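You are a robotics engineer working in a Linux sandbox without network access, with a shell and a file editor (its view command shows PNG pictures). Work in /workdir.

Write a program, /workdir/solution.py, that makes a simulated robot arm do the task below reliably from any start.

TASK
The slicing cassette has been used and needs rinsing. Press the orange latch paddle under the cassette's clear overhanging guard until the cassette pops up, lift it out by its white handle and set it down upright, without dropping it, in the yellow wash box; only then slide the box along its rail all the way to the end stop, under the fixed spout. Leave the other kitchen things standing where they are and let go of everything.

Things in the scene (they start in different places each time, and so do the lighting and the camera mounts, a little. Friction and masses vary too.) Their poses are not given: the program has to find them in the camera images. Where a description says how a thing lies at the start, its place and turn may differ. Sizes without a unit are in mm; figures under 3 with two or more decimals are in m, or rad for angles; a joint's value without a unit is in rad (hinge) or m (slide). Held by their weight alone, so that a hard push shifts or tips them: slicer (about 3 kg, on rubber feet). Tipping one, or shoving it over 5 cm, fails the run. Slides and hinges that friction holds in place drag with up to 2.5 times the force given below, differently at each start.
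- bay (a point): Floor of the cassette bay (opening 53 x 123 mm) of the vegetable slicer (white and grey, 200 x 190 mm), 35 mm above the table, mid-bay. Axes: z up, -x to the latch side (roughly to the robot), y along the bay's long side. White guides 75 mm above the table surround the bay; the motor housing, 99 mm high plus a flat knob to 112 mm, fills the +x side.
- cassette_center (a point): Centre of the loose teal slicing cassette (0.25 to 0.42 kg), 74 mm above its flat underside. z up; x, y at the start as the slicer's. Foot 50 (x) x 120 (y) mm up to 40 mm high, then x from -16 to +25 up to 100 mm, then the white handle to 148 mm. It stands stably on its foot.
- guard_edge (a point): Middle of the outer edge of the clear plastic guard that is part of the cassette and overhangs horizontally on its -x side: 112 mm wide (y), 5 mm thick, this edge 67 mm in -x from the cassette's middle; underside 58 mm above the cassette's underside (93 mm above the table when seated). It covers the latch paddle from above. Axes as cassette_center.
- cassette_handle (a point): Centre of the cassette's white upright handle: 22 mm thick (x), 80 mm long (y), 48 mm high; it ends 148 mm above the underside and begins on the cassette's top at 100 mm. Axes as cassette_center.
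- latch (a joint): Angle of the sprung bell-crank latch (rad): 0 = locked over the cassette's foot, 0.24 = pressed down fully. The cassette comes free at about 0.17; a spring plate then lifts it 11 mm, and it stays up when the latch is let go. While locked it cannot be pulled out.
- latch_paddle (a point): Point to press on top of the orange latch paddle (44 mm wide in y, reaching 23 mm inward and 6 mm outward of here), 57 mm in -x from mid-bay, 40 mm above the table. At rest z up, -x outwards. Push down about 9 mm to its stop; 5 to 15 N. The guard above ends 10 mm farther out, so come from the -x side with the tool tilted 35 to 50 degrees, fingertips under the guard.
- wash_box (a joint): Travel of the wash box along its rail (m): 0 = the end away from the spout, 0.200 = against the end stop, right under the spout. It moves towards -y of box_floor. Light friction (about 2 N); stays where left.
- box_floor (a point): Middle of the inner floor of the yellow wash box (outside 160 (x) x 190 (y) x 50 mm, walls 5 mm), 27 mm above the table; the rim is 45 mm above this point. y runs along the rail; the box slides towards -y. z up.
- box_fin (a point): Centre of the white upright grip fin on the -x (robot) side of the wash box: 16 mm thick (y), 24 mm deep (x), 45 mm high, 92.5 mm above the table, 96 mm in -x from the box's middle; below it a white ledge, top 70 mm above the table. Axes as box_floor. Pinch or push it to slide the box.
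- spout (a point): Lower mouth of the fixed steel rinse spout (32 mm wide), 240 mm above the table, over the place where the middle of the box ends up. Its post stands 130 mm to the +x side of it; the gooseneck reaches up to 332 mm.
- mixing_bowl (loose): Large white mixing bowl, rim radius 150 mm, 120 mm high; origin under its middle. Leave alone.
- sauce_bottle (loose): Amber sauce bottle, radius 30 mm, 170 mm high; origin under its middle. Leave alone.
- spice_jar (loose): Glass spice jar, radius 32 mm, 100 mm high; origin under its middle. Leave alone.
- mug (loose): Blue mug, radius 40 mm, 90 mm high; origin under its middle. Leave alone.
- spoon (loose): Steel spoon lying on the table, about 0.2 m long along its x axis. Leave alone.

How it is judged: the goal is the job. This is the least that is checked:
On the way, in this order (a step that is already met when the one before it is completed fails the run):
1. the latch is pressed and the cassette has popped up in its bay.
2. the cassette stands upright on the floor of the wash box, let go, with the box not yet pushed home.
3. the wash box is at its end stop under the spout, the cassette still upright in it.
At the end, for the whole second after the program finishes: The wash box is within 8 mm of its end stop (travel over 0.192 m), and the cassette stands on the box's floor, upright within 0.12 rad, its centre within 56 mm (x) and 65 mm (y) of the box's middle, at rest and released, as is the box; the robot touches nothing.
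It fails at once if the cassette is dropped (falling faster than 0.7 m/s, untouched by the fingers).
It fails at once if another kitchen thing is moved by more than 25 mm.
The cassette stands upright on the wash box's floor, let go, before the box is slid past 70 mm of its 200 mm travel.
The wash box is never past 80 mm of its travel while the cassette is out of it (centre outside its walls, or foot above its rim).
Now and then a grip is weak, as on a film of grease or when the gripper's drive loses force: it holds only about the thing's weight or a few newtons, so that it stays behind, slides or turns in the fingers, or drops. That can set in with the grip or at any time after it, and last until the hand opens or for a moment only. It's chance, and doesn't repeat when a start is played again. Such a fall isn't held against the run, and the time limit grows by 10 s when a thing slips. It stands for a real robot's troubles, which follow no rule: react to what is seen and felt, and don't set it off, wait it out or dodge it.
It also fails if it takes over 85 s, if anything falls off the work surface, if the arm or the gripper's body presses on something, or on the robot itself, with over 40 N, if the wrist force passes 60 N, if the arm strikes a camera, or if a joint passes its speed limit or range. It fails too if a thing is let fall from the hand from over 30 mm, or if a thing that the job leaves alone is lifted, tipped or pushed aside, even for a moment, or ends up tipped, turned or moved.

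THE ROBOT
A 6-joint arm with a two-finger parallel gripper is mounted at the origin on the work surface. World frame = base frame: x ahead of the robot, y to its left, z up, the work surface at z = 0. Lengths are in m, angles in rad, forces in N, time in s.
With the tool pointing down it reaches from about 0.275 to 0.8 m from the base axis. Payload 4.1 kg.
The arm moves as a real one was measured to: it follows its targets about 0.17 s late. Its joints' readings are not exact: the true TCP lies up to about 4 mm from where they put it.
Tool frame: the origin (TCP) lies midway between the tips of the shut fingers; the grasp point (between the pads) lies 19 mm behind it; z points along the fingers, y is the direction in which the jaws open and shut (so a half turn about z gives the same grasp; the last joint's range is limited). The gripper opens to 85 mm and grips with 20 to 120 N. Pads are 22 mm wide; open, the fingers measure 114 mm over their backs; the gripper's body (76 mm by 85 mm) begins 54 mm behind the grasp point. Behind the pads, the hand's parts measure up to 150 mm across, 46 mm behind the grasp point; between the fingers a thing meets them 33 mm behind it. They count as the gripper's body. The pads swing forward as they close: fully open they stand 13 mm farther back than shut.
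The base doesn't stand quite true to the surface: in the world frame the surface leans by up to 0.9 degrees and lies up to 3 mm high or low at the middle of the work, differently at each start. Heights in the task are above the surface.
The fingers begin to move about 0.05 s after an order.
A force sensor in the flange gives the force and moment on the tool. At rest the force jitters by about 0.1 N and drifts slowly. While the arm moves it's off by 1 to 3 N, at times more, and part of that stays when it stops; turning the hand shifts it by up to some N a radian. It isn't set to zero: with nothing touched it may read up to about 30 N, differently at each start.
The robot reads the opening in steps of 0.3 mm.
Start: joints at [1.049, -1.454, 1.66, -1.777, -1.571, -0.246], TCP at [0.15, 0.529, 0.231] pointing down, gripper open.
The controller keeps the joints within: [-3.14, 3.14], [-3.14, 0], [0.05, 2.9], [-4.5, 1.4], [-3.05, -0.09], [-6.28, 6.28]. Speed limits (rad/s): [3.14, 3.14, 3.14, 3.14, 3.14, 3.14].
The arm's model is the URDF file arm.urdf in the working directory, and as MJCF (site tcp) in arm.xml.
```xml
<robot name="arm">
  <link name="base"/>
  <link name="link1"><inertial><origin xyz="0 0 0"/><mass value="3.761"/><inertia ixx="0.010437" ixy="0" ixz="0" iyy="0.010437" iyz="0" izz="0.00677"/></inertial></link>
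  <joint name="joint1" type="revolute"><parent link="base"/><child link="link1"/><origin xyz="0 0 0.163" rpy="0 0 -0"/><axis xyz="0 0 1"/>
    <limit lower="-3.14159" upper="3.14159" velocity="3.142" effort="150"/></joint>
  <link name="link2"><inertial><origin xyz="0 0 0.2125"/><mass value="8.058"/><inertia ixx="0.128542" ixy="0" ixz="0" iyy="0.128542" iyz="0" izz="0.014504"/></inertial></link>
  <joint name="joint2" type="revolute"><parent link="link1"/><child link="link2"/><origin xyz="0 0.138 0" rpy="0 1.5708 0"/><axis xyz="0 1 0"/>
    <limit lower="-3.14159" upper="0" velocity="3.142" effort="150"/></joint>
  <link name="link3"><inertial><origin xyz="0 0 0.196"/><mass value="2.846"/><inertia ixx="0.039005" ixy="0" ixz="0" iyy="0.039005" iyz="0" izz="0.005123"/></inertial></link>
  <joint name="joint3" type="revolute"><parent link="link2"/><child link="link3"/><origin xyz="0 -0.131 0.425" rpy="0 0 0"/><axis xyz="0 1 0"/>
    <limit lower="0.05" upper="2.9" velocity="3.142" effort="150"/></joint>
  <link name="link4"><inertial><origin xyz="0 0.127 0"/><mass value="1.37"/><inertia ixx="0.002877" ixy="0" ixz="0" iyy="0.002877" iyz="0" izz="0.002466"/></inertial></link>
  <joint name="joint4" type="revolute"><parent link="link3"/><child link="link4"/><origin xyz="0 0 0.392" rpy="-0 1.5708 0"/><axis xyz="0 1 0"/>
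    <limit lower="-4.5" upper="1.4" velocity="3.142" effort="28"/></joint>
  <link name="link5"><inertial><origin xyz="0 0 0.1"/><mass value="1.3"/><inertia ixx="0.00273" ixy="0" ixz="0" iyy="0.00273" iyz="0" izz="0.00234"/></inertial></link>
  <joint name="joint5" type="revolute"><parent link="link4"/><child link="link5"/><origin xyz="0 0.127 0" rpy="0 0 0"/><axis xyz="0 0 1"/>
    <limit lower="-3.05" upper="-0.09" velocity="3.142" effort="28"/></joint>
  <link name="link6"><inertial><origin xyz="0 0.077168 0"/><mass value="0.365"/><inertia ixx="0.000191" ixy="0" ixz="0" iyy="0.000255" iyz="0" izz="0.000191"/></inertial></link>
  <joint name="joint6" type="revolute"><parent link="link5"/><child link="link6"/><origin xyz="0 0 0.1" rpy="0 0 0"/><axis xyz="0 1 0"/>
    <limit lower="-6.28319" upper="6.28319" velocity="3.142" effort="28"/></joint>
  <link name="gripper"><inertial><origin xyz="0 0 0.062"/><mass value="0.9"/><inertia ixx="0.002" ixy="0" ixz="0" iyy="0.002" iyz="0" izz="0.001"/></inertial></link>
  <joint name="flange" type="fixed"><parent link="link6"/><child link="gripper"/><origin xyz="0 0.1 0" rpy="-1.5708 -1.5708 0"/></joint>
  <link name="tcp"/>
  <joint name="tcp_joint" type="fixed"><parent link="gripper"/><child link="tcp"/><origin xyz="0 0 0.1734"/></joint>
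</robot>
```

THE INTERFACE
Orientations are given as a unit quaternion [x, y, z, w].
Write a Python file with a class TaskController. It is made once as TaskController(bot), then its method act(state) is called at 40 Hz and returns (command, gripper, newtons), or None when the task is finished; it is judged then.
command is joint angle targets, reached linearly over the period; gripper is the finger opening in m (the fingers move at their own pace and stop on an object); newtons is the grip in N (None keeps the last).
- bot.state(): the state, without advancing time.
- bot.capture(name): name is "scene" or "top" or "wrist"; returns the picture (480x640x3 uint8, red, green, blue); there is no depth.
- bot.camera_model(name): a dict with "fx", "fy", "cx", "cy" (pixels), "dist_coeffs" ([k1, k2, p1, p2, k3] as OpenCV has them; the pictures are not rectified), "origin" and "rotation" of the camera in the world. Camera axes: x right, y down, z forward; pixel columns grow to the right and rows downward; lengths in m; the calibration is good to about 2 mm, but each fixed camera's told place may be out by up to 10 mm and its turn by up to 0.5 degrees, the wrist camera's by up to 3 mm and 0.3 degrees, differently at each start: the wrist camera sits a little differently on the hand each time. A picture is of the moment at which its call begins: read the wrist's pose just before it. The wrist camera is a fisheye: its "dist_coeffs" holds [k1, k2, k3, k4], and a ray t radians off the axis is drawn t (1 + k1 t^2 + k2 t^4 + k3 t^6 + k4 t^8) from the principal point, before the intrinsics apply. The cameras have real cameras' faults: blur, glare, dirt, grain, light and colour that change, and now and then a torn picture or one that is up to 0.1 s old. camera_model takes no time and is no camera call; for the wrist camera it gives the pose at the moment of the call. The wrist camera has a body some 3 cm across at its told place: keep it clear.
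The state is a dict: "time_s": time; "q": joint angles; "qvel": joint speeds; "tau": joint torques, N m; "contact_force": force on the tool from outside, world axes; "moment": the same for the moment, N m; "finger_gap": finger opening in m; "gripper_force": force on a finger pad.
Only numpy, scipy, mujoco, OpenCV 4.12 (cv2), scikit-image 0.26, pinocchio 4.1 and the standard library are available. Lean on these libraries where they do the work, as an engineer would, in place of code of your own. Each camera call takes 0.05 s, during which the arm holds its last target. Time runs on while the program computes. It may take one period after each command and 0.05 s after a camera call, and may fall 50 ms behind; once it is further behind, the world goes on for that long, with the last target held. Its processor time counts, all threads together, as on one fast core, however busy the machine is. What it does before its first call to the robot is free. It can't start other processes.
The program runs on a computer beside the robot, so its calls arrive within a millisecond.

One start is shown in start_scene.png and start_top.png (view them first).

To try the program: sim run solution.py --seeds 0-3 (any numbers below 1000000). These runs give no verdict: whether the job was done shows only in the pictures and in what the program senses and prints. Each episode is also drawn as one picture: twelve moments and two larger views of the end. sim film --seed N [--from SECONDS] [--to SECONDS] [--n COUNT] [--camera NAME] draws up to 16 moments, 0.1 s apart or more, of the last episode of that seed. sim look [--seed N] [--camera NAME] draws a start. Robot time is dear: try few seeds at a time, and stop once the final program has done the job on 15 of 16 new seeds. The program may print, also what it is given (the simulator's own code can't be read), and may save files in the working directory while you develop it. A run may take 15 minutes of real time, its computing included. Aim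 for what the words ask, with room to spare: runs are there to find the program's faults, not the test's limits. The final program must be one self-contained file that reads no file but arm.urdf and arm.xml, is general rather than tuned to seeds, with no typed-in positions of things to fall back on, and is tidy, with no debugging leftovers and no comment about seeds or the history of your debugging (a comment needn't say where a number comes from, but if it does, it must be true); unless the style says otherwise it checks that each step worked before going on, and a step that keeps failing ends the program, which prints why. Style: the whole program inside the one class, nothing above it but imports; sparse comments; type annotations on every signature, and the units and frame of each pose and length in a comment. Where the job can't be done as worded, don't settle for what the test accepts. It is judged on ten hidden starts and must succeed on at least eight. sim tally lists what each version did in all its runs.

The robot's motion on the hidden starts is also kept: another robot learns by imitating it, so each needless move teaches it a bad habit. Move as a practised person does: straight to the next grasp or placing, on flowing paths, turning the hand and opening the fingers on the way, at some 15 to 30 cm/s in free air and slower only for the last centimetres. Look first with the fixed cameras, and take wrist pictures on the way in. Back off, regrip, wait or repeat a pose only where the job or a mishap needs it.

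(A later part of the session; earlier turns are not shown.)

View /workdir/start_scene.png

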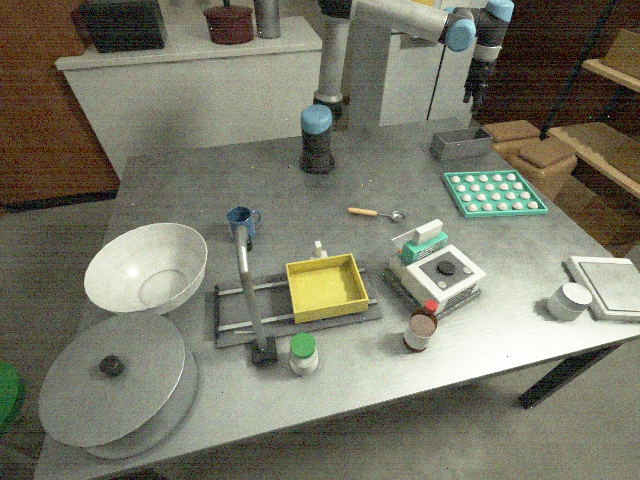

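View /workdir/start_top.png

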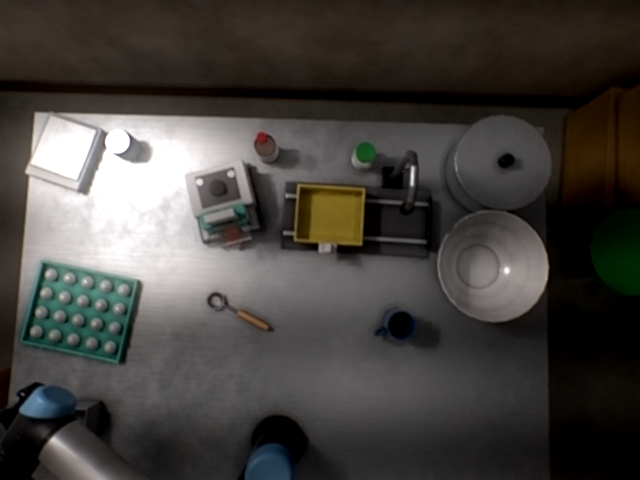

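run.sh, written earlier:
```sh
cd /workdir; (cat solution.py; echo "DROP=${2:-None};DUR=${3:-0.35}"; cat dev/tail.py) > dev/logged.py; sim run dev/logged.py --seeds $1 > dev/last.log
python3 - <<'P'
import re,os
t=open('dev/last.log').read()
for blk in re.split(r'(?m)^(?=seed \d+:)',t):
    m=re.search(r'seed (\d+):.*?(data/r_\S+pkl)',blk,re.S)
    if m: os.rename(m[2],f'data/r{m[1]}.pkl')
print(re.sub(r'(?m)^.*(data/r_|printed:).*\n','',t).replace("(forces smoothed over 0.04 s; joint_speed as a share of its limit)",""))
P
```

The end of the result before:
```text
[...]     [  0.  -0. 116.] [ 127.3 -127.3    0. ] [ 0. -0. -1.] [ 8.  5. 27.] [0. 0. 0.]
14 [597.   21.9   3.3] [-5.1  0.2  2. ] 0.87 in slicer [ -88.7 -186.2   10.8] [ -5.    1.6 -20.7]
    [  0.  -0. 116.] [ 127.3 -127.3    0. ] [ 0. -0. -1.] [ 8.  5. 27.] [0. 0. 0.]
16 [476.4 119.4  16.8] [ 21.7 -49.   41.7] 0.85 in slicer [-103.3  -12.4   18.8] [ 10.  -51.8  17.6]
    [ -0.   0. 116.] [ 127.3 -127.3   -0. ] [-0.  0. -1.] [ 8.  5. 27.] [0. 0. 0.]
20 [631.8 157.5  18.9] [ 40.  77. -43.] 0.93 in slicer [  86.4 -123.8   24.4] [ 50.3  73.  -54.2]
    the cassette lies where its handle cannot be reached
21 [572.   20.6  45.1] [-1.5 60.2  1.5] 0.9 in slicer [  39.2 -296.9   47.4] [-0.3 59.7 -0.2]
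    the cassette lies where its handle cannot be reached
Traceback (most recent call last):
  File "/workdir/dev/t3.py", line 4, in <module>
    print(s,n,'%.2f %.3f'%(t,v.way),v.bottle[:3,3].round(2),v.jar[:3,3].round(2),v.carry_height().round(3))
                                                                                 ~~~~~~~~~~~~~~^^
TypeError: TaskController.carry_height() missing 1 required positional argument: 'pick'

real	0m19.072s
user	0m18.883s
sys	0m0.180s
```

```bash
cd /workdir; export OMP_NUM_THREADS=1; sed -i 's/,v.carry_height().round(3)//' dev/t3.py; python3 dev/t3.py | cut -c1-16 | tr '\n' '|'; echo; python3 - <<'E'
s=open('dev/t6.py').read().replace("    pass\n","    sys.settrace(tr)\n")
a=s.index("        if e=='return'");b=s.index("        return tr")
s=s[:a]+"""        if e=='return' and len(why)<45:
            L=f.f_locals;why[len(why)]=1;ob=L['obstacles']+[L['guard']];h=v.transform(L['tool'],L['hand'].points)
            print(L['grip'][:3,2].round(2),L['grip'][:3,0].round(1),L['tool'][:3,3].round(2),[int(1e3*v.clearance(h,[o])) for o in ob],[int(1e3*v.clearance(L['arm'],[o])) for o in ob[:-1]] if 'arm' in L else '',np.round(L.get('joints',0),1))
"""+s[b:];open('dev/t9.py','w').write(s)
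E
python3 dev/t9.py 21
```

```text
0 0 0.17 0.161 [|1 0 0.17 0.188 [|2 0 0.17 0.177 [|3 0 0.16 0.165 [|4 0 0.16 0.180 [|5 0 0.16 0.192 [|6 0 0.17 0.186 [|7 0 0.18 0.187 [|8 0 0.17 0.191 [|9 0 0.17 0.194 [|10 0 0.17 0.161 |11 0 0.23 0.168 |12 0 0.18 0.192 |13 0 0.17 0.196 |14 0 0.18 0.198 |15 0 0.18 0.170 |16 0 0.17 0.183 |17 0 0.18 0.158 |18 0 0.17 0.179 |19 0 0.17 0.157 |20 0 0.15 0.186 |21 0 0.15 0.151 |22 0 0.15 0.177 |23 0 0.15 0.198 |
21 [572.   20.6  45.1] [-1.5 60.2  1.5] 0.9 in slicer [  39.2 -296.9   47.4] [-0.3 59.7 -0.2]
[ 0. -0. -1.] [ 0. -1.  0.] [0.67 0.02 0.1 ] [68, 23, 3, -41, 5, 52]  0
[-0.  0. -1.] [-0. -1.  0.] [0.67 0.02 0.1 ] [68, 23, 3, -41, 5, 52]  0
[ 0.    0.26 -0.97] [ 0.  -1.  -0.3] [0.68 0.03 0.1 ] [67, 24, -12, -21, -8, 53]  0
[-0.   -0.26 -0.97] [-0.  -1.   0.3] [0.68 0.02 0.1 ] [67, 24, 36, -40, 20, 53]  0
[ 0. -0. -1.] [0. 1. 0.] [0.67 0.02 0.1 ] [68, 23, 66, -41, 5, 52]  0
[-0.  0. -1.] [0. 1. 0.] [0.67 0.02 0.1 ] [68, 23, 66, -41, 5, 52]  0
[ 0. -0. -1.] [ 0. -1.  0.] [0.67 0.02 0.1 ] [68, 23, 3, -41, 5, 52]  0
[-0.  0. -1.] [-0. -1.  0.] [0.67 0.02 0.1 ] [68, 23, 3, -41, 5, 52]  0
[ 0. -0. -1.] [ 0. -1.  0.] [0.67 0.02 0.1 ] [68, 23, 3, -41, 5, 52]  0
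[-0.  0. -1.] [-0. -1.  0.] [0.67 0.02 0.1 ] [68, 23, 3, -41, 5, 52]  0
[ 0.    0.5  -0.87] [ 0.  -0.9 -0.5] [0.68 0.02 0.11] [65, 25, -28, 3, -17, 53]  0
[-0.   -0.5  -0.87] [-0.  -0.9  0.5] [0.68 0.03 0.11] [64, 25, 64, -39, 36, 53]  0
[ 0.    0.26 -0.97] [0.  1.  0.3] [0.68 0.03 0.1 ] [67, 24, 32, -21, -8, 53]  0
[-0.   -0.26 -0.97] [ 0.   1.  -0.3] [0.68 0.02 0.1 ] [67, 24, 67, -40, 20, 53]  0
[ 0.    0.26 -0.97] [ 0.  -1.  -0.3] [0.68 0.03 0.1 ] [67, 24, -12, -21, -8, 53]  0
[ 0.    0.26 -0.97] [ 0.  -1.  -0.3] [0.68 0.03 0.1 ] [67, 24, -12, -21, -8, 53]  0
[ 0. -0. -1.] [ 0. -1.  0.] [0.67 0.02 0.1 ] [68, 23, 3, -41, 5, 52]  0
[-0.  0. -1.] [-0. -1.  0.] [0.67 0.02 0.1 ] [68, 23, 3, -41, 5, 52]  0
[-0.   -0.26 -0.97] [-0.  -1.   0.3] [0.68 0.02 0.1 ] [67, 24, 36, -40, 20, 53]  0
[-0.   -0.26 -0.97] [-0.  -1.   0.3] [0.68 0.02 0.1 ] [67, 24, 36, -40, 20, 53]  0
[ 0.    0.26 -0.97] [ 0.  -1.  -0.3] [0.68 0.03 0.1 ] [67, 24, -12, -21, -8, 53]  0
[-0.   -0.26 -0.97] [-0.  -1.   0.3] [0.68 0.02 0.1 ] [67, 24, 36, -40, 20, 53]  0
[ 0.    0.5  -0.87] [0.  0.9 0.5] [0.68 0.02 0.11] [65, 25, 0, -2, -17, 53]  0
[-0.   -0.5  -0.87] [ 0.   0.9 -0.5] [0.68 0.03 0.11] [64, 25, 64, -39, 43, 53]  0
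[ 0. -0. -1.] [0. 1. 0.] [0.67 0.02 0.1 ] [68, 23, 66, -41, 5, 52]  0
[-0.  0. -1.] [0. 1. 0.] [0.67 0.02 0.1 ] [68, 23, 66, -41, 5, 52]  0
[ 0. -0. -1.] [0. 1. 0.] [0.67 0.02 0.1 ] [68, 23, 66, -41, 5, 52]  0
[-0.  0. -1.] [0. 1. 0.] [0.67 0.02 0.1 ] [68, 23, 66, -41, 5, 52]  0
[ 0.    0.5  -0.87] [ 0.  -0.9 -0.5] [0.68 0.02 0.11] [65, 25, -28, 3, -17, 53]  0
[ 0.    0.5  -0.87] [ 0.  -0.9 -0.5] [0.68 0.02 0.11] [65, 25, -28, 3, -17, 53]  0
[-0.   -0.5  -0.87] [-0.  -0.9  0.5] [0.68 0.03 0.11] [64, 25, 64, -39, 36, 53]  0
[-0.   -0.5  -0.87] [-0.  -0.9  0.5] [0.68 0.03 0.11] [64, 25, 64, -39, 36, 53]  0
[ 0.    0.26 -0.97] [0.  1.  0.3] [0.68 0.03 0.1 ] [67, 24, 32, -21, -8, 53]  0
[ 0.    0.26 -0.97] [0.  1.  0.3] [0.68 0.03 0.1 ] [67, 24, 32, -21, -8, 53]  0
[-0.   -0.26 -0.97] [ 0.   1.  -0.3] [0.68 0.02 0.1 ] [67, 24, 67, -40, 20, 53]  0
[-0.   -0.26 -0.97] [ 0.   1.  -0.3] [0.68 0.02 0.1 ] [67, 24, 67, -40, 20, 53]  0
[ 0.    0.5  -0.87] [ 0.  -0.9 -0.5] [0.68 0.02 0.11] [65, 25, -28, 3, -17, 53]  0
[ 0. -0. -1.] [0. 1. 0.] [0.67 0.02 0.1 ] [68, 23, 66, -41, 5, 52]  0
[-0.  0. -1.] [0. 1. 0.] [0.67 0.02 0.1 ] [68, 23, 66, -41, 5, 52]  0
[-0.   -0.5  -0.87] [-0.  -0.9  0.5] [0.68 0.03 0.11] [64, 25, 64, -39, 36, 53]  0
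[ 0.    0.26 -0.97] [0.  1.  0.3] [0.68 0.03 0.1 ] [67, 24, 32, -21, -8, 53]  0
[-0.   -0.26 -0.97] [ 0.   1.  -0.3] [0.68 0.02 0.1 ] [67, 24, 67, -40, 20, 53]  0
[ 0.    0.5  -0.87] [0.  0.9 0.5] [0.68 0.02 0.11] [65, 25, 0, -2, -17, 53]  0
[ 0.    0.5  -0.87] [0.  0.9 0.5] [0.68 0.02 0.11] [65, 25, 0, -2, -17, 53]  0
[-0.   -0.5  -0.87] [ 0.   0.9 -0.5] [0.68 0.03 0.11] [64, 25, 64, -39, 43, 53]  0
    the cassette lies where its handle cannot be reached
```

```bash
cd /workdir; export OMP_NUM_THREADS=1; sed -i "s/if e=='return' and len(why)<45:/if e=='return' and len(why)<16 and 'arm' in f.f_locals:/" dev/t9.py; python3 dev/t9.py 21
```

```text
21 [572.   20.6  45.1] [-1.5 60.2  1.5] 0.9 in slicer [  39.2 -296.9   47.4] [-0.3 59.7 -0.2]
[ 0.87 -0.   -0.5 ] [0.5 0.  0.9] [0.68 0.03 0.12] [123, 52, 47, 23, 84, 100] [290, 226, 54, 128, 212] [-0.2 -1.1  1.4 -1.9 -1.6 -0.2]
[ 0.87 -0.   -0.5 ] [-0.5 -0.  -0.9] [0.68 0.03 0.12] [123, 52, 47, 23, 84, 100] [290, 226, 54, 128, 212] [-0.2 -1.1  1.4 -1.9 -1.6  3. ]
[ 0.87 -0.   -0.5 ] [0.5 0.  0.9] [0.68 0.03 0.12] [123, 52, 47, 23, 84, 35] [290, 226, 54, 128, 212] [-0.2 -1.1  1.4 -1.9 -1.6 -0.2]
[ 0.87 -0.   -0.5 ] [0.5 0.  0.9] [0.68 0.03 0.12] [123, 52, 47, 23, 84, 40] [290, 226, 54, 128, 212] [-0.2 -1.1  1.4 -1.9 -1.6 -0.2]
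[ 0.87 -0.   -0.5 ] [-0.5 -0.  -0.9] [0.68 0.03 0.12] [123, 52, 47, 23, 84, 40] [290, 226, 54, 128, 212] [-0.2 -1.1  1.4 -1.9 -1.6  3. ]
[ 0.97 -0.   -0.26] [0.3 0.  1. ] [0.6  0.01 0.19] [178, 68, 48, 136, 179, 89] [172, 133, 51, 172, 172] [-0.4 -1.1  2.4 -4.2 -1.2 -0.1]
[ 0.97 -0.   -0.26] [-0.3 -0.  -1. ] [0.6  0.01 0.19] [126, 18, 48, 126, 126, 73] [172, 133, 51, 172, 172] [-0.4 -1.1  2.4 -4.2 -1.2  3. ]
[ 0.97 -0.   -0.26] [0.3 0.  1. ] [0.59 0.   0.23] [150, 110, 106, 88, 169, 121] [187, 212, 234, 188, 273] [ 0.2 -1.1  1.6 -1.5 -2.8  2.2]
[ 0.97 -0.   -0.26] [-0.3 -0.  -1. ] [0.59 0.   0.23] [85, 94, 106, 88, 157, 92] [187, 212, 234, 188, 273] [ 0.2 -1.1  1.6 -1.5 -2.8  5.3]
[ 1. -0.  0.] [0. 0. 1.] [0.61 0.01 0.21] [179, 73, 46, 134, 179, 89] [127, 115, 5, 127, 127] [-0.4 -1.   2.4 -4.5 -1.1 -0. ]
[ 1. -0.  0.] [0. 0. 1.] [0.61 0.01 0.23] [129, 118, 95, 81, 157, 109] [168, 162, 234, 203, 238] [ 0.2 -1.   1.9 -2.8 -2.9  1. ]
[ 1. -0. -0.] [-0. -0. -1.] [0.61 0.01 0.23] [84, 80, 95, 81, 147, 74] [168, 162, 234, 203, 238] [ 0.2 -1.   1.9 -2.8 -2.9  4.2]
    the cassette lies where its handle cannot be reached
```

```bash
cd /workdir; PYTHONPATH=dev python3 - <<'E'
from ed import *
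rep("SPOUT = [(-35, 165, -35, 35, 0, 350, GREY), (-300, 300, -500, 60, 0, 125, GREY)]","SPOUT = [(-26, 160, -26, 26, 0, 345, GREY), (-300, 300, -100, 60, 0, 100, GREY),\n             (-300, 300, -500, -100, 0, 130, GREY)]")
E
bash dev/run.sh 18,19,21,22,23 "(0.9,2.1)"; sed -n 1,420p solution.py
```

```text
seed 18: ran (28.93 s, 2.31 s of it while the program computed)
  peaks : {'wrist_N': 28.53, 'joint_speed': 0.58}
    The cassette is not standing in the box; taking it again.
    Done: the cassette stands in the wash box under the spout.
seed 19: ran (17.32 s, 2.6 s of it while the program computed)
  peaks : {'wrist_N': 30.22, 'joint_speed': 0.58}
    The cassette has slipped in the fingers.
    The cassette is not standing in the box; taking it again.
    Giving up: the cassette lies where its handle cannot be reached
seed 21: ran (27.92 s, 5.75 s of it while the program computed)
  peaks : {'wrist_N': 25.99, 'joint_speed': 0.61}
    Done: the cassette stands in the wash box under the spout.
seed 22: ran (27.28 s, 2.48 s of it while the program computed)
  peaks : {'wrist_N': 28.68, 'joint_speed': 0.59}
    The cassette is not standing in the box; taking it again.
    Done: the cassette stands in the wash box under the spout.
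seed 23: ran (30.72 s, 2.52 s of it while the program computed)
  peaks : {'wrist_N': 28.52, 'joint_speed': 0.59}
    The cassette is not standing in the box; taking it again.
    Done: the cassette stands in the wash box under the spout.
seed 18 drawn, picture: /workdir/pics/film_63_18.png
seed 19 drawn, picture: /workdir/pics/film_63_19.png
seed 21 drawn, picture: /workdir/pics/film_63_21.png
seed 22 drawn, picture: /workdir/pics/film_63_22.png
seed 23 drawn, picture: /workdir/pics/film_63_23.png
5 run

from collections import deque
from itertools import product
from types import SimpleNamespace
from typing import Any, Generator, Optional, Sequence

import cv2
import mujoco
import numpy as np
from scipy.ndimage import gaussian_filter1d, label
from scipy.optimize import minimize
from scipy.spatial.transform import Rotation
from skimage.feature import peak_local_max


class TaskController:
    """Unlatches the slicing cassette, stands it in the wash box and slides the box under the spout.

    Poses are 4x4 matrices in m. Unless a comment says otherwise they are in the world frame,
    lengths are in m, angles in rad, forces in N and times in s.
    """

    WHITE, GREY, DARK, TEAL, ORANGE, YELLOW, RED, GREEN, UNKNOWN = range(9)
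    PALETTE = np.float32([[220, 220, 220], [110, 110, 110], [40, 40, 40], [80, 190, 170],
                          [230, 130, 70], [210, 195, 60], [200, 40, 45], [40, 160, 70], [130, 130, 130]])
    # RGB to brightness and two colour-opponent channels.
    OPPONENT = np.float32([[0.33, 0.33, 0.33], [0.71, -0.71, 0.0], [0.41, 0.41, -0.82]])

    # Shapes as blocks (x0, x1, y0, y1, z0, z1, colour) in mm, each in its own frame.
    # Slicer frame: on the table under mid-bay.
    SLICER = [(-44, 156, -95, 95, 4, 20, GREY), (26.5, 151, -85, 85, 20, 97, WHITE),
              (47, 137, -56, 56, 97, 98, GREY), (-39, 27, 61.5, 77, 20, 75, WHITE),
              (-39, 27, -77, -61.5, 20, 75, WHITE), (-39, -26.5, 32, 62, 20, 75, WHITE),
              (-39, -26.5, -62, -32, 20, 75, WHITE), (-63, -34, -22, 22, 32, 40, ORANGE),
              (-34, -28, -20, 20, 32, 83, ORANGE), (-34, -20, -20, 20, 76, 83, ORANGE)]
    # Cassette frame: in the middle of its underside.
    CASSETTE = [(-25, 25, -60, 60, 0, 40, TEAL), (-16, 25, -60, 60, 40, 100, TEAL),
                (-11, 11, -40, 40, 100, 148, WHITE), (-16.5, -16, -45, 45, 72, 92, GREY)]
    # Box frame: on the table under the middle of the box.
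    BOX = [(-80, 80, -95, 95, 22, 27, YELLOW), (-80, -75, -95, 95, 22, 72, YELLOW),
           (75, 80, -95, 95, 22, 72, YELLOW), (-80, 80, -95, -90, 22, 72, YELLOW),
           (-80, 80, 90, 95, 22, 72, YELLOW), (-108, -84, -8, 8, 70, 115, WHITE),
           (-108, -80, -25, 25, 60, 70, WHITE)]
    # Rail frame: the box frame when the box is at the end stop.
    RAIL = [(-75, 75, -115, -105, 9, 32, DARK), (-61, -49, -105, 310, 20, 21, WHITE),
            (49, 61, -105, 310, 20, 21, WHITE)]
    # Room to keep free. Rail frame: round the spout, and over the crockery beyond it.
    SPOUT = [(-26, 160, -26, 26, 0, 345, GREY), (-300, 300, -100, 60, 0, 100, GREY),
             (-300, 300, -500, -100, 0, 130, GREY)]
    # Cassette frame, then frames on the table under the bottle and the jar.
    GUARD = [(-67, -16, -56, 56, 58, 63, UNKNOWN)]
    BOTTLE = [(-42, 42, -42, 42, 0, 178, RED)]
    JAR = [(-42, 42, -42, 42, 0, 108, GREEN)]

    PERIOD = 0.025
    LAG = 0.17
    JOINT_SPEED, JOINT_SPEED_CAP = 1.1, 2.2  # rad/s: mean over a stroke, and at any moment
    BAY_FLOOR, POP, BOX_FLOOR = 0.035, 0.011, 0.027  # m, slicer and box frames, along z
    GRIP_HEIGHT = 0.108  # m, TCP in the cassette frame, along z
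    STANDOFF = 0.06  # m, tool frame, back along z from a grip
    FINGER_ROOM, WIDEST = 0.028, 0.085  # m of finger opening
    SEEN, SURE = 0.4, 0.62  # share of edges to be found, for a thing that is expected and for one searched for
    GRIP_FORCE = 60.0
    TRIES = 3

    class Failure(Exception):
        """A step that cannot be completed."""

    def __init__(self, bot: Any) -> None:
        cv2.setNumThreads(1)
        self.model = mujoco.MjModel.from_xml_path("arm.xml")
        self.data = mujoco.MjData(self.model)
        seated = [(*block[:4], block[4] + 35, block[5] + 35, block[6]) for block in self.CASSETTE]
        self.loaded_shape = self.shape(self.SLICER + seated)
        self.slicer_shape = self.shape(self.SLICER)
        self.cassette_shape = self.shape(self.CASSETTE, 0.004)
        self.box_shape = self.shape(self.BOX)
        self.rail_shape = self.shape(self.RAIL, 0.003, axes=(0,))
        self.spout_shape, self.guard_shape = self.shape(self.SPOUT), self.shape(self.GUARD)
        self.bottle_shape, self.jar_shape = self.shape(self.BOTTLE), self.shape(self.JAR)
        self.slicer = self.cassette = self.box = self.bottle = self.jar = np.eye(4)  # m, world frame
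        self.held = np.eye(4)  # m, the cassette in the tool frame
        self.way = 0.0  # m, box frame, along -y to the end stop

        self.bot = bot
        self.state = bot.state()
        self.joints = np.array(self.state["q"])
        self.origin = self.goal = self.tool_pose(self.joints)
        self.strokes: list[SimpleNamespace] = []
        self.finish = self.due = 0.0
        self.forces: deque = deque(maxlen=20)
        self.opening = self.state["finger_gap"]
        self.script = self.job()

    def act(self, state: dict) -> Optional[tuple[np.ndarray, float, float]]:
        self.state = state
        self.forces.append(np.array(state["contact_force"]))
        try:
            ahead = next(self.script) or 0.0
        except StopIteration:
            return None
        except self.Failure as reason:
            print(f"Giving up: {reason}")
            return None
        due = self.now() + self.PERIOD + ahead
        step = self.solve(self.target(due), self.joints) - self.joints
        limit = self.JOINT_SPEED_CAP * np.clip(due - self.due, self.PERIOD, 3 * self.PERIOD)
        self.joints, self.due = self.joints + step / max(1.0, np.abs(step).max() / limit), due
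        return self.joints, self.opening, self.GRIP_FORCE

    # ---- the job ----

    def job(self) -> Generator:
        yield from self.survey()
        for _ in range(self.TRIES + 1):
            if self.in_bay() and not self.popped():
                yield from self.unlatch()
            grip, stand = self.plan_grip()
            if (yield from self.grasp(grip)) and (yield from self.lift()):
                yield from self.carry(stand)
            yield from self.release(grip)
            if self.in_box() and (yield from self.reach_fin()):
                yield from self.slide()
                print("Done: the cassette stands in the wash box under the spout.")
                return
            print("The cassette is not standing in the box; taking it again.")
        raise self.Failure("the cassette could not be stood in the wash box")

    def survey(self) -> Generator:
        """Find the slicer, the box, the rail and the tall things near them with the fixed cameras."""
        for _ in range(2 * self.TRIES):
            views = [self.look("top"), self.look("scene")]
            slicers = self.locate(views, self.loaded_shape, (self.TEAL, self.ORANGE), (-0.025, 0, 0.075))
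            boxes = self.locate(views, self.box_shape, (self.YELLOW,), (0, 0, 0.05))
            if slicers and boxes:
                self.slicer = self.middle([pose for _, pose in slicers])
                self.cassette = self.slicer @ self.pose((0, 0, self.BAY_FLOOR))
                self.box = self.middle([pose for _, pose in boxes])
                self.way = self.way_left(boxes)
                self.bottle = self.find_lid(boxes[0][0], self.RED, 0.165)
                self.jar = self.find_lid(boxes[0][0], self.GREEN, 0.095)
                return
            yield
        raise self.Failure("the fixed cameras do not show the slicer and the wash box")

    def unlatch(self) -> Generator:
        """Press the paddle with the shut fingertips until the cassette is seen to have risen."""
        def tip(x: float, z: float) -> np.ndarray:
            """Tool pose with the TCP at x, z (m, slicer frame), leaning back to pass under the guard."""
            return self.slicer @ self.hand((x, 0, z), lean=0.85)

        self.opening = 0.0
        sightings: list[np.ndarray] = []
        for presses in range(self.TRIES):
            self.go(tip(-0.105, 0.075))
            for remaining in (0.9, 0.55, 0.35):
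                yield from self.wait(remaining)
                yield from self.sight_slicer(sightings, presses > 0)
                self.correct(tip(-0.105, 0.075))
            while not sightings:
                if self.remaining() < -3:
                    raise self.Failure("the wrist camera does not show the slicer")
                yield from self.sight_slicer(sightings, False)
            self.go(tip(-0.051, 0.053), 0.9)
            for remaining in (0.6, 0.35):
                yield from self.wait(remaining)
                yield from self.sight_slicer(sightings, presses > 0)
                self.correct(tip(-0.051, 0.053))
            yield from self.wait(0.08)

            zero = self.resting_force()
            self.go(tip(-0.053, 0.035 - 0.002 * presses), 0.9, steady=True)
            while self.remaining() > -self.LAG and np.linalg.norm(self.forces[-1] - zero) < 22 + 5 * presses:
                yield
            self.halt()
            self.go(tip(-0.058, 0.052), 0.3, steady=True)
            yield from self.wait(0.15)
            self.go(tip(-0.11, 0.065), 0.5)
            for _ in range(2 * self.TRIES):
                view = yield from self.glance()
                halfway = self.slicer @ self.pose((0, 0, self.BAY_FLOOR + self.POP / 2))
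                self.cassette, share = self.fit(view, self.cassette_shape, halfway,
                                                (0.002, 0.002, 0.006, 0.01, 0.02, 0.01), self.fixtures())
                if share > self.SEEN and self.popped():
                    yield from self.wait(0.3)
                    self.go(self.cassette @ self.hand((-0.085, 0, 0.168), spin=np.pi / 2))
                    yield from self.wait(0.45)
                    return
        raise self.Failure("the cassette was not seen to pop up")

    def sight_slicer(self, sightings: list[np.ndarray], pressed: bool) -> Generator:
        """Update the slicer's pose from a wrist picture; the median outvotes a stale or torn one."""
        view = yield from self.glance()
        doubt = 0.006 if sightings else 0.01
        spread = (doubt, doubt, 0.005, 0.008, 0.008, 0.02)
        if pressed:  # the cassette's height is uncertain now, so it is left out
            pose, share = self.fit(view, self.slicer_shape, self.slicer, spread, [(self.cassette_shape, self.cassette)])
        else:
            pose, share = self.fit(view, self.loaded_shape, self.slicer, spread)
        if share > self.SEEN:
            sightings.append(pose)
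            self.slicer = self.middle(sightings[-4:])

    def grasp(self, grip: np.ndarray) -> Generator:
        """Take the handle at `grip` (tool pose, m, cassette frame); return whether it is held firmly."""
        self.held, width = np.linalg.inv(grip), self.handle_width(grip)
        self.opening = min(width + self.FINGER_ROOM, self.WIDEST)
        offset = self.difference(np.linalg.inv(self.cassette @ grip) @ self.goal, np.eye(4))
        if np.linalg.norm(offset[:2]) > 0.012 or np.linalg.norm(offset[3:]) > 0.2:
            self.go(self.cassette @ grip @ self.pose((0, 0, -self.STANDOFF)))
            if not (yield from self.wait(0.15, 15)):
                return False
        seconds = self.go(self.cassette @ grip, 0.75 if self.in_bay() else 2.0)
        sightings = [self.cassette]
        for part in (0.8, 0.6, 0.4):
            if not (yield from self.wait(part * seconds, 12)):
                return False
            view = yield from self.glance()
            pose, share = self.fit(view, self.cassette_shape, self.cassette,
                                   (0.003, 0.003, 0.003, 0.008, 0.008, 0.015), self.fixtures())
            if share > self.SEEN:
                sightings.append(pose)
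                self.cassette = self.middle(sightings[-3:])
                self.correct(self.cassette @ grip)
        if not (yield from self.wait(-0.05, 12)):
            return False
        self.opening = 0.0
        while self.remaining() > -0.8 and self.state["gripper_force"] < 0.8 * self.GRIP_FORCE:
            yield
        return abs(self.state["finger_gap"] - width) < 0.006 and self.state["gripper_force"] > self.GRIP_FORCE / 2

    def lift(self) -> Generator:
        """Raise the cassette to carrying height; put it back and return False if it does not follow."""
        foot, start = self.cassette[2, 3], self.goal[2, 3]  # m, world z
        self.go(self.pose((self.carry_height(self.goal) - start) * self.slicer[:3, 2]) @ self.goal,
                0.8 if self.in_bay() else 1.6)
        while self.tool_pose(self.state["q"])[2, 3] < start + 0.01 and self.remaining() > 0.2:
            yield
            if self.bump() > 22:
                return False
        if (yield from self.slipped((yield from self.glance()))):
            self.halt()
            yield from self.wait(-self.LAG)
            hanging = self.goal @ self.seen_held(self.look("wrist"))
            yield from self.set_down(self.pose((0, 0, foot - hanging[2, 3])) @ hanging, hanging)
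            return False
        return (yield from self.wait(0.2, 22)) and self.holding()

    def carry(self, stand: np.ndarray) -> Generator:
        """Take the cassette to `stand` (its pose, m, box frame), stopping if it leaves the fingers."""
        above = self.box @ stand @ np.linalg.inv(self.held)
        above[2, 3] = self.goal[2, 3]
        self.go(above)
        sightings = [self.box]
        for remaining in (1.1, 0.8, 0.5):
            while self.remaining() > remaining and self.holding():
                yield
            if not self.holding():
                return
            view = yield from self.glance()
            self.cassette = view.tool @ self.held
            sightings.append(self.fit_box(view, 0.008))
            self.box = self.middle(sightings[-3:])
            yield from self.slipped(view)
        yield from self.set_down(self.box @ stand, self.goal @ self.held)

    def seen_held(self, view: SimpleNamespace) -> np.ndarray:
        """The cassette's pose (m, tool frame) in a wrist picture, or else the last one known."""
        pose, share = self.fit(view, self.cassette_shape, view.tool @ self.held,
                               (0.002, 0.004, 0.012, 0.03, 0.01, 0.005), self.fixtures())
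        return np.linalg.inv(view.tool) @ pose if share > self.SEEN else self.held

    def slipped(self, view: SimpleNamespace) -> Generator:
        """Whether this picture and a second one show that the cassette has slid or turned in the pads."""
        def moved(held: np.ndarray) -> bool:
            step = self.difference(held, self.held)
            return step[2] > 0.008 or abs(step[4]) > 0.07

        if not moved(self.seen_held(view)):
            return False
        held = self.seen_held((yield from self.glance()))
        if not moved(held):
            return False
        print("The cassette has slipped in the fingers.")
        self.held = held
        return True

    def set_down(self, rest: np.ndarray, hanging: np.ndarray) -> Generator:
        """Lower the cassette from `hanging` to `rest` (world poses, m) until it is felt to stand."""
        near = self.pose((0, 0, 0.008)) @ rest @ np.linalg.inv(hanging) @ self.goal
        drop = self.goal[2, 3] - near[2, 3]
        if drop > 0 and self.holding():
            self.go(near, 0.3 + drop / 0.14)
            while self.remaining() > 0.12 and self.holding() and self.bump() < 12:
                yield
            if self.holding() and self.bump() < 12:
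                yield from self.feel(-self.box[:3, 2], 0.016, 6)
            self.halt()
        self.cassette = rest

    def release(self, grip: np.ndarray) -> Generator:
        """Let go of `grip` (tool pose, m, cassette frame) and find out where the cassette is."""
        lost = not self.holding()
        self.halt(gently=lost)
        self.opening = min(self.handle_width(grip) + self.FINGER_ROOM, self.WIDEST)
        yield from self.wait(-0.5 if lost else -0.15)
        for _ in range(self.TRIES):
            view = yield from self.glance()
            guesses = (self.cassette, self.slicer @ self.pose((0, 0, self.BAY_FLOOR + self.POP)))
            fits = [self.fit(view, self.cassette_shape, guess, (0.004, 0.004, 0.006, 0.03, 0.03, 0.03), self.fixtures())
                    for guess in guesses]
            pose, share = max(fits, key=lambda fit: fit[1])
            if share > self.SEEN:
                self.cassette = pose
                if self.in_box() or (self.in_bay() and self.popped()):
                    return
        yield from self.look_around(self.goal[:3, 3])

    def withdraw(self, height: float) -> Generator:
        """Back the fingers off along the tool, and up until the TCP is at `height` (m, world z)."""
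        if self.goal[2, 3] < height:
            self.go(self.goal @ self.pose((0, 0, -self.STANDOFF)))
            yield from self.wait(0.15)
        if self.goal[2, 3] < height - 0.015:
            self.go(self.pose((0, 0, height - self.goal[2, 3])) @ self.goal)
            yield from self.wait(0.15)

    def look_around(self, spot: np.ndarray) -> Generator:
        """Find a cassette that has fallen near a world point (m), from two places above it."""
        x, y, _ = self.transform(np.linalg.inv(self.box), spot)  # m, box frame
        yield from self.withdraw(0.26)
        for attempt in range(self.TRIES):
            views = []
            for side in (0.04, -0.1)[::(-1) ** attempt]:
                self.go(self.box @ self.hand((x + side, y + 0.13 + 0.03 * attempt, 0.28), spin=np.pi / 2))
                yield from self.wait(-2 * self.LAG)
                views.append(self.look("wrist"))
            knocked = self.middle([self.box, *(self.fit_box(view, 0.015) for view in views)])
            along = self.transform(np.linalg.inv(self.box), knocked[:3, 3])[1]
            if abs(along) > 0.005:
                self.box, self.way = knocked, self.way + along
            pose, share = self.fit_fallen(views, spot)
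            if share > self.SURE:
                self.cassette = pose
                return
        raise self.Failure("the cassette is lost from sight")

    def at_fin(self, short: float, z: float = 0.098) -> np.ndarray:
        """Tool pose `short` m from touching the fin and z m up (box frame), leaning away from the spout."""
        return self.box @ self.hand((-0.096, 0.019 + short, z), lean=0.25, spin=np.pi / 2)

    def reach_fin(self) -> Generator:
        """Bring the shut fingers behind the fin; return whether, seen from there, the cassette stands."""
        for _ in range(2):
            yield from self.withdraw(0.195)
            self.go(self.at_fin(0.016, 0.19))
            yield from self.wait(0.4)
            self.opening = 0.0
            yield from self.wait(0.3)
            self.go(self.at_fin(0.012), 0.7)
            yield from self.wait(0.3)
            if (yield from self.seen_standing()):
                return True
            yield from self.look_around(self.box[:3, 3])
            if not self.in_box():
                break
        return False

    def slide(self) -> Generator:
        """Push the fin with the side of the fingers until the end stop is felt, then lift the hand clear."""
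        for _ in range(self.TRIES):
            yield from self.wait(0.2)
            self.go(self.at_fin(min(0.018 - self.way, 0.005)), 0.4 + abs(self.way) / 0.16)
            stopped = (yield from self.wait(0.1, 15)) and (yield from self.feel(-self.box[:3, 1], 0.04, 8))
            pushed = (self.at_fin(0) - self.goal)[:3, 3] @ self.box[:3, 1]
            shift = self.pose(-pushed * self.box[:3, 1])
            self.box, self.cassette, self.way = shift @ self.box, shift @ self.cassette, self.way - pushed
            self.go(self.at_fin(0.018), 0.35)
            if stopped and self.way < 0.012:
                break
        else:
            yield from self.wait(-self.LAG)
            raise self.Failure("the wash box does not reach its end stop")
        yield from self.wait(0.2)
        self.go(self.at_fin(0.02, 0.14), 0.5)
        yield from self.wait(-0.05)
        if not (yield from self.seen_standing()):
            raise self.Failure("the cassette is not seen standing in the box after the push")

    def fit_box(self, view: SimpleNamespace, doubt: float) -> np.ndarray:
        """The box's world pose (m) in a wrist picture, or else the last one known, good to `doubt` m."""
        pose, share = self.fit(view, self.box_shape, self.box, (doubt, doubt, doubt, 0.006, 0.006, 0.012),
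                               [(self.cassette_shape, self.cassette)])
        return pose if share > self.SEEN else self.box

    def seen_standing(self) -> Generator:
        """Whether the cassette stands in the box; both are fitted in one picture, so its age is harmless."""
        for _ in range(2 * self.TRIES):
            view = yield from self.glance()
            box = self.fit_box(view, 0.008)
            offset = box @ np.linalg.inv(self.box)
            pose, share = self.fit(view, self.cassette_shape, offset @ self.cassette,
                                   (0.004, 0.006, 0.004, 0.02, 0.02, 0.03), [(self.box_shape, box)])
            if share > self.SEEN:
                self.cassette = np.linalg.inv(offset) @ pose
                if self.in_box():
                    return True
        return False

    # ---- judging and planning ----

    def fixtures(self) -> list[tuple]:
        """(shape, world pose) of the things that can hide the cassette."""
        return [(self.slicer_shape, self.slicer), (self.box_shape, self.box)]

    def holding(self) -> bool:
        return self.state["finger_gap"] > self.handle_width(np.linalg.inv(self.held)) - 0.006

    def in_bay(self) -> bool:
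        local = np.linalg.inv(self.slicer) @ self.cassette  # m, slicer frame
        return local[2, 2] > np.cos(0.12) and np.all(np.abs(local[:3, 3] - (0, 0, 0.042)) < 0.014)
```

```bash
cd /workdir; export OMP_NUM_THREADS=1; PYTHONPATH=dev python3 - <<'E'
from ed import *
func("lift",'''
    def lift(self) -> Generator:
        """Raise the cassette to carrying height; put it back and return False if it sticks or slips."""
        foot, start = self.cassette[2, 3], self.goal[2, 3]  # m, world z
        self.go(self.pose((self.carry_height(self.goal) - start) * self.slicer[:3, 2]) @ self.goal,
                0.8 if self.in_bay() else 1.6)
        while self.tool_pose(self.state["q"])[2, 3] < start + 0.01 and self.remaining() > 0.2 and self.bump() < 24:
            yield
        follows = self.bump() < 24 and not (yield from self.slipped((yield from self.glance())))
        if follows and (yield from self.wait(0.2, 28)):
            return self.holding()
        yield from self.stop_and_measure()
        hanging = self.goal @ self.held
        yield from self.set_down(self.pose((0, 0, foot - hanging[2, 3])) @ hanging)
        return False
''')
rep("self.set_down(self.box @ stand, self.goal @ self.held)","self.set_down(self.box @ stand)")
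func("set_down",'''
    def stop_and_measure(self) -> Generator:
        self.halt()
        yield from self.wait(-self.LAG)
        self.held = self.seen_held(self.look("wrist"))

    def set_down(self, rest: np.ndarray) -> Generator:
        """Lower the cassette to a world pose (m) until it is felt to stand."""
        def calm_until(remaining: float) -> Generator:
            while self.remaining() > remaining:
                yield
                if not self.holding() or self.bump() > 7:
                    return False
            return True

        self.cassette = rest
        for _ in range(2):
            near = self.pose((0, 0, 0.008)) @ rest @ np.linalg.inv(self.held)
            drop = self.goal[2, 3] - near[2, 3]  # m, world z
            if drop < 0 or not self.holding():
                return
            self.go(near, 0.3 + drop / 0.14)
            if ((yield from calm_until(0.5)) and not (yield from self.slipped((yield from self.glance())))
                    and (yield from calm_until(0.12))):
                yield from self.feel(-self.box[:3, 2], 0.016, 6)
                return
            yield from self.stop_and_measure()
''')
rep('''            if share > self.SEEN:
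                self.cassette = pose
                if self.in_box() or''','''            if share > (self.SURE if lost else self.SEEN):
                self.cassette = pose
                if self.in_box() or''')
rep("from types","from operator import itemgetter\nfrom types")
rep("key=lambda fit: fit[1]","key=itemgetter(1)");rep("key=lambda fit: fit[0]","key=itemgetter(0)");rep("key=lambda option: option[0]","key=itemgetter(0)")
rep("key=lambda item: -item[0]","key=itemgetter(0), reverse=True")
rep('''        def mismatch(pose: np.ndarray) -> float:
            total = 0.0
''','''        def mismatch(step: np.ndarray, body: np.ndarray) -> float:
            """How badly the teal body covers the teal pixels, a step away from a world pose (m)."""
            pose, total = self.stepped(body, step) @ foot, 0.0
''')
a=s.index("        def settle(") if False else None
import ed
t=ed.s;a=t.index("        def settle(");b=t.index("        rough = ")
rep(t[a:b],'''        def ranked(starts: Sequence[np.ndarray]) -> list[np.ndarray]:
            """World poses (m) of the teal body improved from `starts`, best first."""
            options = {"initial_simplex": np.vstack([np.zeros(6), np.diag([0.015] * 3 + [0.4] * 3)]), "maxfev": 120}
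            found = [minimize(mismatch, np.zeros(6), (start,), "Nelder-Mead", options=options) for start in starts]
            return [self.stepped(starts[i], found[i].x) for i in np.argsort([best.fun for best in found])]

''')
rep('''            fits.append((share - mismatch(pose) - 20''','''            cover = -mismatch(np.zeros(6), pose @ np.linalg.inv(foot))
            fits.append((share + cover - 20''')
rep("    PERIOD = 0.025\n    LAG = 0.17\n","    PERIOD, LAG = 0.025, 0.17  # s\n")
rep("GRIP_FORCE = 60.0\n","GRIP_FORCE = 60.0  # N\n")
rep("self.goal = self.tool_pose(self.joints)\n","self.goal = self.tool_pose(self.joints)  # m, world: the TCP before and after the strokes\n")
rep('self.opening = self.state["finger_gap"]\n','self.opening = self.state["finger_gap"]  # m between the pads\n')
rep("    lengths are in m, angles in rad, forces in N and times in s.\n","    lengths are in m, angles in rad, forces in N and times in s. The steps are generators that\n    yield once per control period.\n")
E
grep -n "lambda\|print(" solution.py; awk 'length>120' solution.py; python3 dev/t6.py 9 10 21 19 22 23| cut -c1-120
cat > dev/t10.py <<'E'
from u import *
for s in sys.argv[1:]:
    d=run(s);F=np.array([l[0]['contact_force'] for l in d['log']]);m={}
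    for i,l in enumerate(d['log']):
        if 'look_around' in l[2]: break
        k='/'.join(x for x in l[2].split('/') if x not in('glance','slipped','calm_until','sight_slicer'))
        j=min(i+1,len(F)-1);m[k]=max(m.get(k,0),round(float(np.linalg.norm(F[j]-np.median(F[max(0,j-19):j+1],0))),1))
    print(s,{k:m.get(k) for k in('grasp/wait','grasp','lift','lift/wait','carry/set_down','release/wait','reach_fin/wait','slide/wait')})
E
python3 dev/t10.py 1 2 3 4 5 6 8 9 10 12 14 15 17 18 22 23
```

```text
103:            print(f"Giving up: {reason}")
124:                print("Done: the cassette stands in the wash box under the spout.")
126:            print("The cassette is not standing in the box; taking it again.")
282:        print("The cassette has slipped in the fingers.")
9 [556.2 203.2  11.3] [ -5.8 -51.8 -10.1] 0.87 in slicer [-87.7 -78.2  17.3] [-16.5 -50.2 -32.2]
    [ -0.   0. 116.] [ 127.3 -127.3   -0. ] [-0.  0. -1.] [ 8.  5. 27.] [0. 0. 0.]
10 [620.6 -42.7  62. ] [-67.5   3.3  -3.9] 0.94 in slicer [ -41.1 -201.9   65.9] [-66.8  13.6 -19.9]
    [ -0.   -2.2 122.4] [-110.4  110.4   29.6] [ 0.    0.5  -0.87] [ 8.  5. 27.] [ -0.  -0. -90.]
21 [601.1  45.3 -84.1] [-16.3 -13.  -67.6] 0.4 in slicer [  71.3 -272.3  -81.9] [-16.  -13.1 -69.5]
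    the cassette lies where its handle cannot be reached
19 [ 592.  -121.6   81.6] [77.9 10.6 13.5] 0.94 in slicer [-127.3 -308.9   85.8] [78.1  3.6  3.7]
    the cassette lies where its handle cannot be reached
22 [622.4 216.7  69.1] [48.9 16.1  1.7] 0.93 in slicer [ 42.7 -99.8  76.6] [ 51.2   8.2 -14.7]
    [  0.    2.2 122.4] [ 110.4 -110.4   29.6] [-0.   -0.5  -0.87] [ 8.  5. 27.] [0. 0. 0.]
23 [555.3 169.3  15.2] [  8.8 -46.6  19.1] 0.92 in slicer [-68.4 -71.7  17.9] [  8.2 -46.6  16.8]
    [ -0.   -0.9 119.2] [ 119.3 -119.3   15.7] [-0.   -0.26 -0.97] [ 8.  5. 27.] [0. 0. 0.]
1 {'grasp/wait': 3.9, 'grasp': 15.7, 'lift': None, 'lift/wait': 13.1, 'carry/set_down': 1.5, 'release/wait': 24.0, 'reach_fin/wait': None, 'slide/wait': 34.8}
2 {'grasp/wait': 2.0, 'grasp': 8.9, 'lift': None, 'lift/wait': 7.9, 'carry/set_down': 2.7, 'release/wait': 21.1, 'reach_fin/wait': None, 'slide/wait': 28.1}
3 {'grasp/wait': 1.8, 'grasp': 9.2, 'lift': None, 'lift/wait': 9.1, 'carry/set_down': 1.9, 'release/wait': 18.0, 'reach_fin/wait': None, 'slide/wait': 31.5}
4 {'grasp/wait': 3.1, 'grasp': 9.3, 'lift': None, 'lift/wait': 9.3, 'carry/set_down': 3.1, 'release/wait': 15.7, 'reach_fin/wait': None, 'slide/wait': 21.4}
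5 {'grasp/wait': 3.9, 'grasp': 8.3, 'lift': None, 'lift/wait': 5.4, 'carry/set_down': 2.2, 'release/wait': 16.2, 'reach_fin/wait': None, 'slide/wait': 23.5}
6 {'grasp/wait': 3.7, 'grasp': 6.3, 'lift': None, 'lift/wait': 6.0, 'carry/set_down': 2.7, 'release/wait': 23.6, 'reach_fin/wait': None, 'slide/wait': 28.8}
8 {'grasp/wait': 3.7, 'grasp': 8.6, 'lift': 8.8, 'lift/wait': 3.5, 'carry/set_down': None, 'release/wait': 2.3, 'reach_fin/wait': None, 'slide/wait': None}
9 {'grasp/wait': 3.4, 'grasp': 4.0, 'lift': 5.9, 'lift/wait': 3.1, 'carry/set_down': None, 'release/wait': 2.4, 'reach_fin/wait': None, 'slide/wait': None}
10 {'grasp/wait': 1.7, 'grasp': 15.4, 'lift': 11.6, 'lift/wait': 5.6, 'carry/set_down': 3.5, 'release/wait': 1.8, 'reach_fin/wait': None, 'slide/wait': None}
12 {'grasp/wait': 2.0, 'grasp': 9.2, 'lift': 8.7, 'lift/wait': 3.1, 'carry/set_down': 2.7, 'release/wait': 0.9, 'reach_fin/wait': None, 'slide/wait': None}
14 {'grasp/wait': 2.1, 'grasp': 7.3, 'lift': 6.2, 'lift/wait': 2.9, 'carry/set_down': 1.8, 'release/wait': 6.2, 'reach_fin/wait': None, 'slide/wait': None}
15 {'grasp/wait': 2.0, 'grasp': 20.7, 'lift': 15.6, 'lift/wait': 8.3, 'carry/set_down': 2.3, 'release/wait': 13.3, 'reach_fin/wait': 2.8, 'slide/wait': 21.3}
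17 {'grasp/wait': 2.3, 'grasp': 9.3, 'lift': 9.1, 'lift/wait': 4.4, 'carry/set_down': 4.1, 'release/wait': 25.1, 'reach_fin/wait': 2.4, 'slide/wait': 25.5}
18 {'grasp/wait': 1.8, 'grasp': 7.3, 'lift': 6.8, 'lift/wait': 2.6, 'carry/set_down': None, 'release/wait': 2.3, 'reach_fin/wait': None, 'slide/wait': None}
22 {'grasp/wait': 1.7, 'grasp': 7.6, 'lift': 7.0, 'lift/wait': 2.0, 'carry/set_down': 2.6, 'release/wait': 7.8, 'reach_fin/wait': None, 'slide/wait': None}
23 {'grasp/wait': 2.9, 'grasp': 6.3, 'lift': 6.9, 'lift/wait': 2.5, 'carry/set_down': 1.5, 'release/wait': 6.6, 'reach_fin/wait': 2.6, 'slide/wait': None}
```

```bash
cd /workdir; export OMP_NUM_THREADS=1; cat > dev/t11.py <<'E'
from u import *;from solution import TaskController as T
from collections import Counter
d=run(21);v=T(Fake(load(21)));c=Counter(f[0] for f in d['fits']);idx=sorted(i for i in c if c[i]>15);a=[];b=[]
for i in idx:
    w=getview(v,d,i);a.append(w.raw[40:340,170:470]);b.append(np.dstack([v.tint(w,v.TEAL)*255]*3).astype('u1')[40:340,170:470]);f=max([f for f in d['fits'] if f[0]==i and f[1][0]=='c'],key=lambda f:f[4]);print(ps(f[3]),f[4])
sheet(a+b,len(a))
E
python3 dev/t11.py
```

View /workdir/dev/a.png

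```text
[618.6  35.8  -4.5] [-111.2  124.6   62. ] 0.8214285714285714
[618.2  35.5  -4.5] [-112.1  123.8   62.3] 0.7037037037037037
[590.6   3.8 -33.2] [-1.4  6.5 30.7] 0.7168141592920354
[573.4 -16.9 -68. ] [-64.5  -3.1 -53.8] 0.7272727272727273
[607.7  49.1 -25.1] [-11.5 149.4 -57.3] 0.9166666666666666
[594.9   7.6  18.1] [-3.6  1.1 31.4] 0.8723404255319149
```

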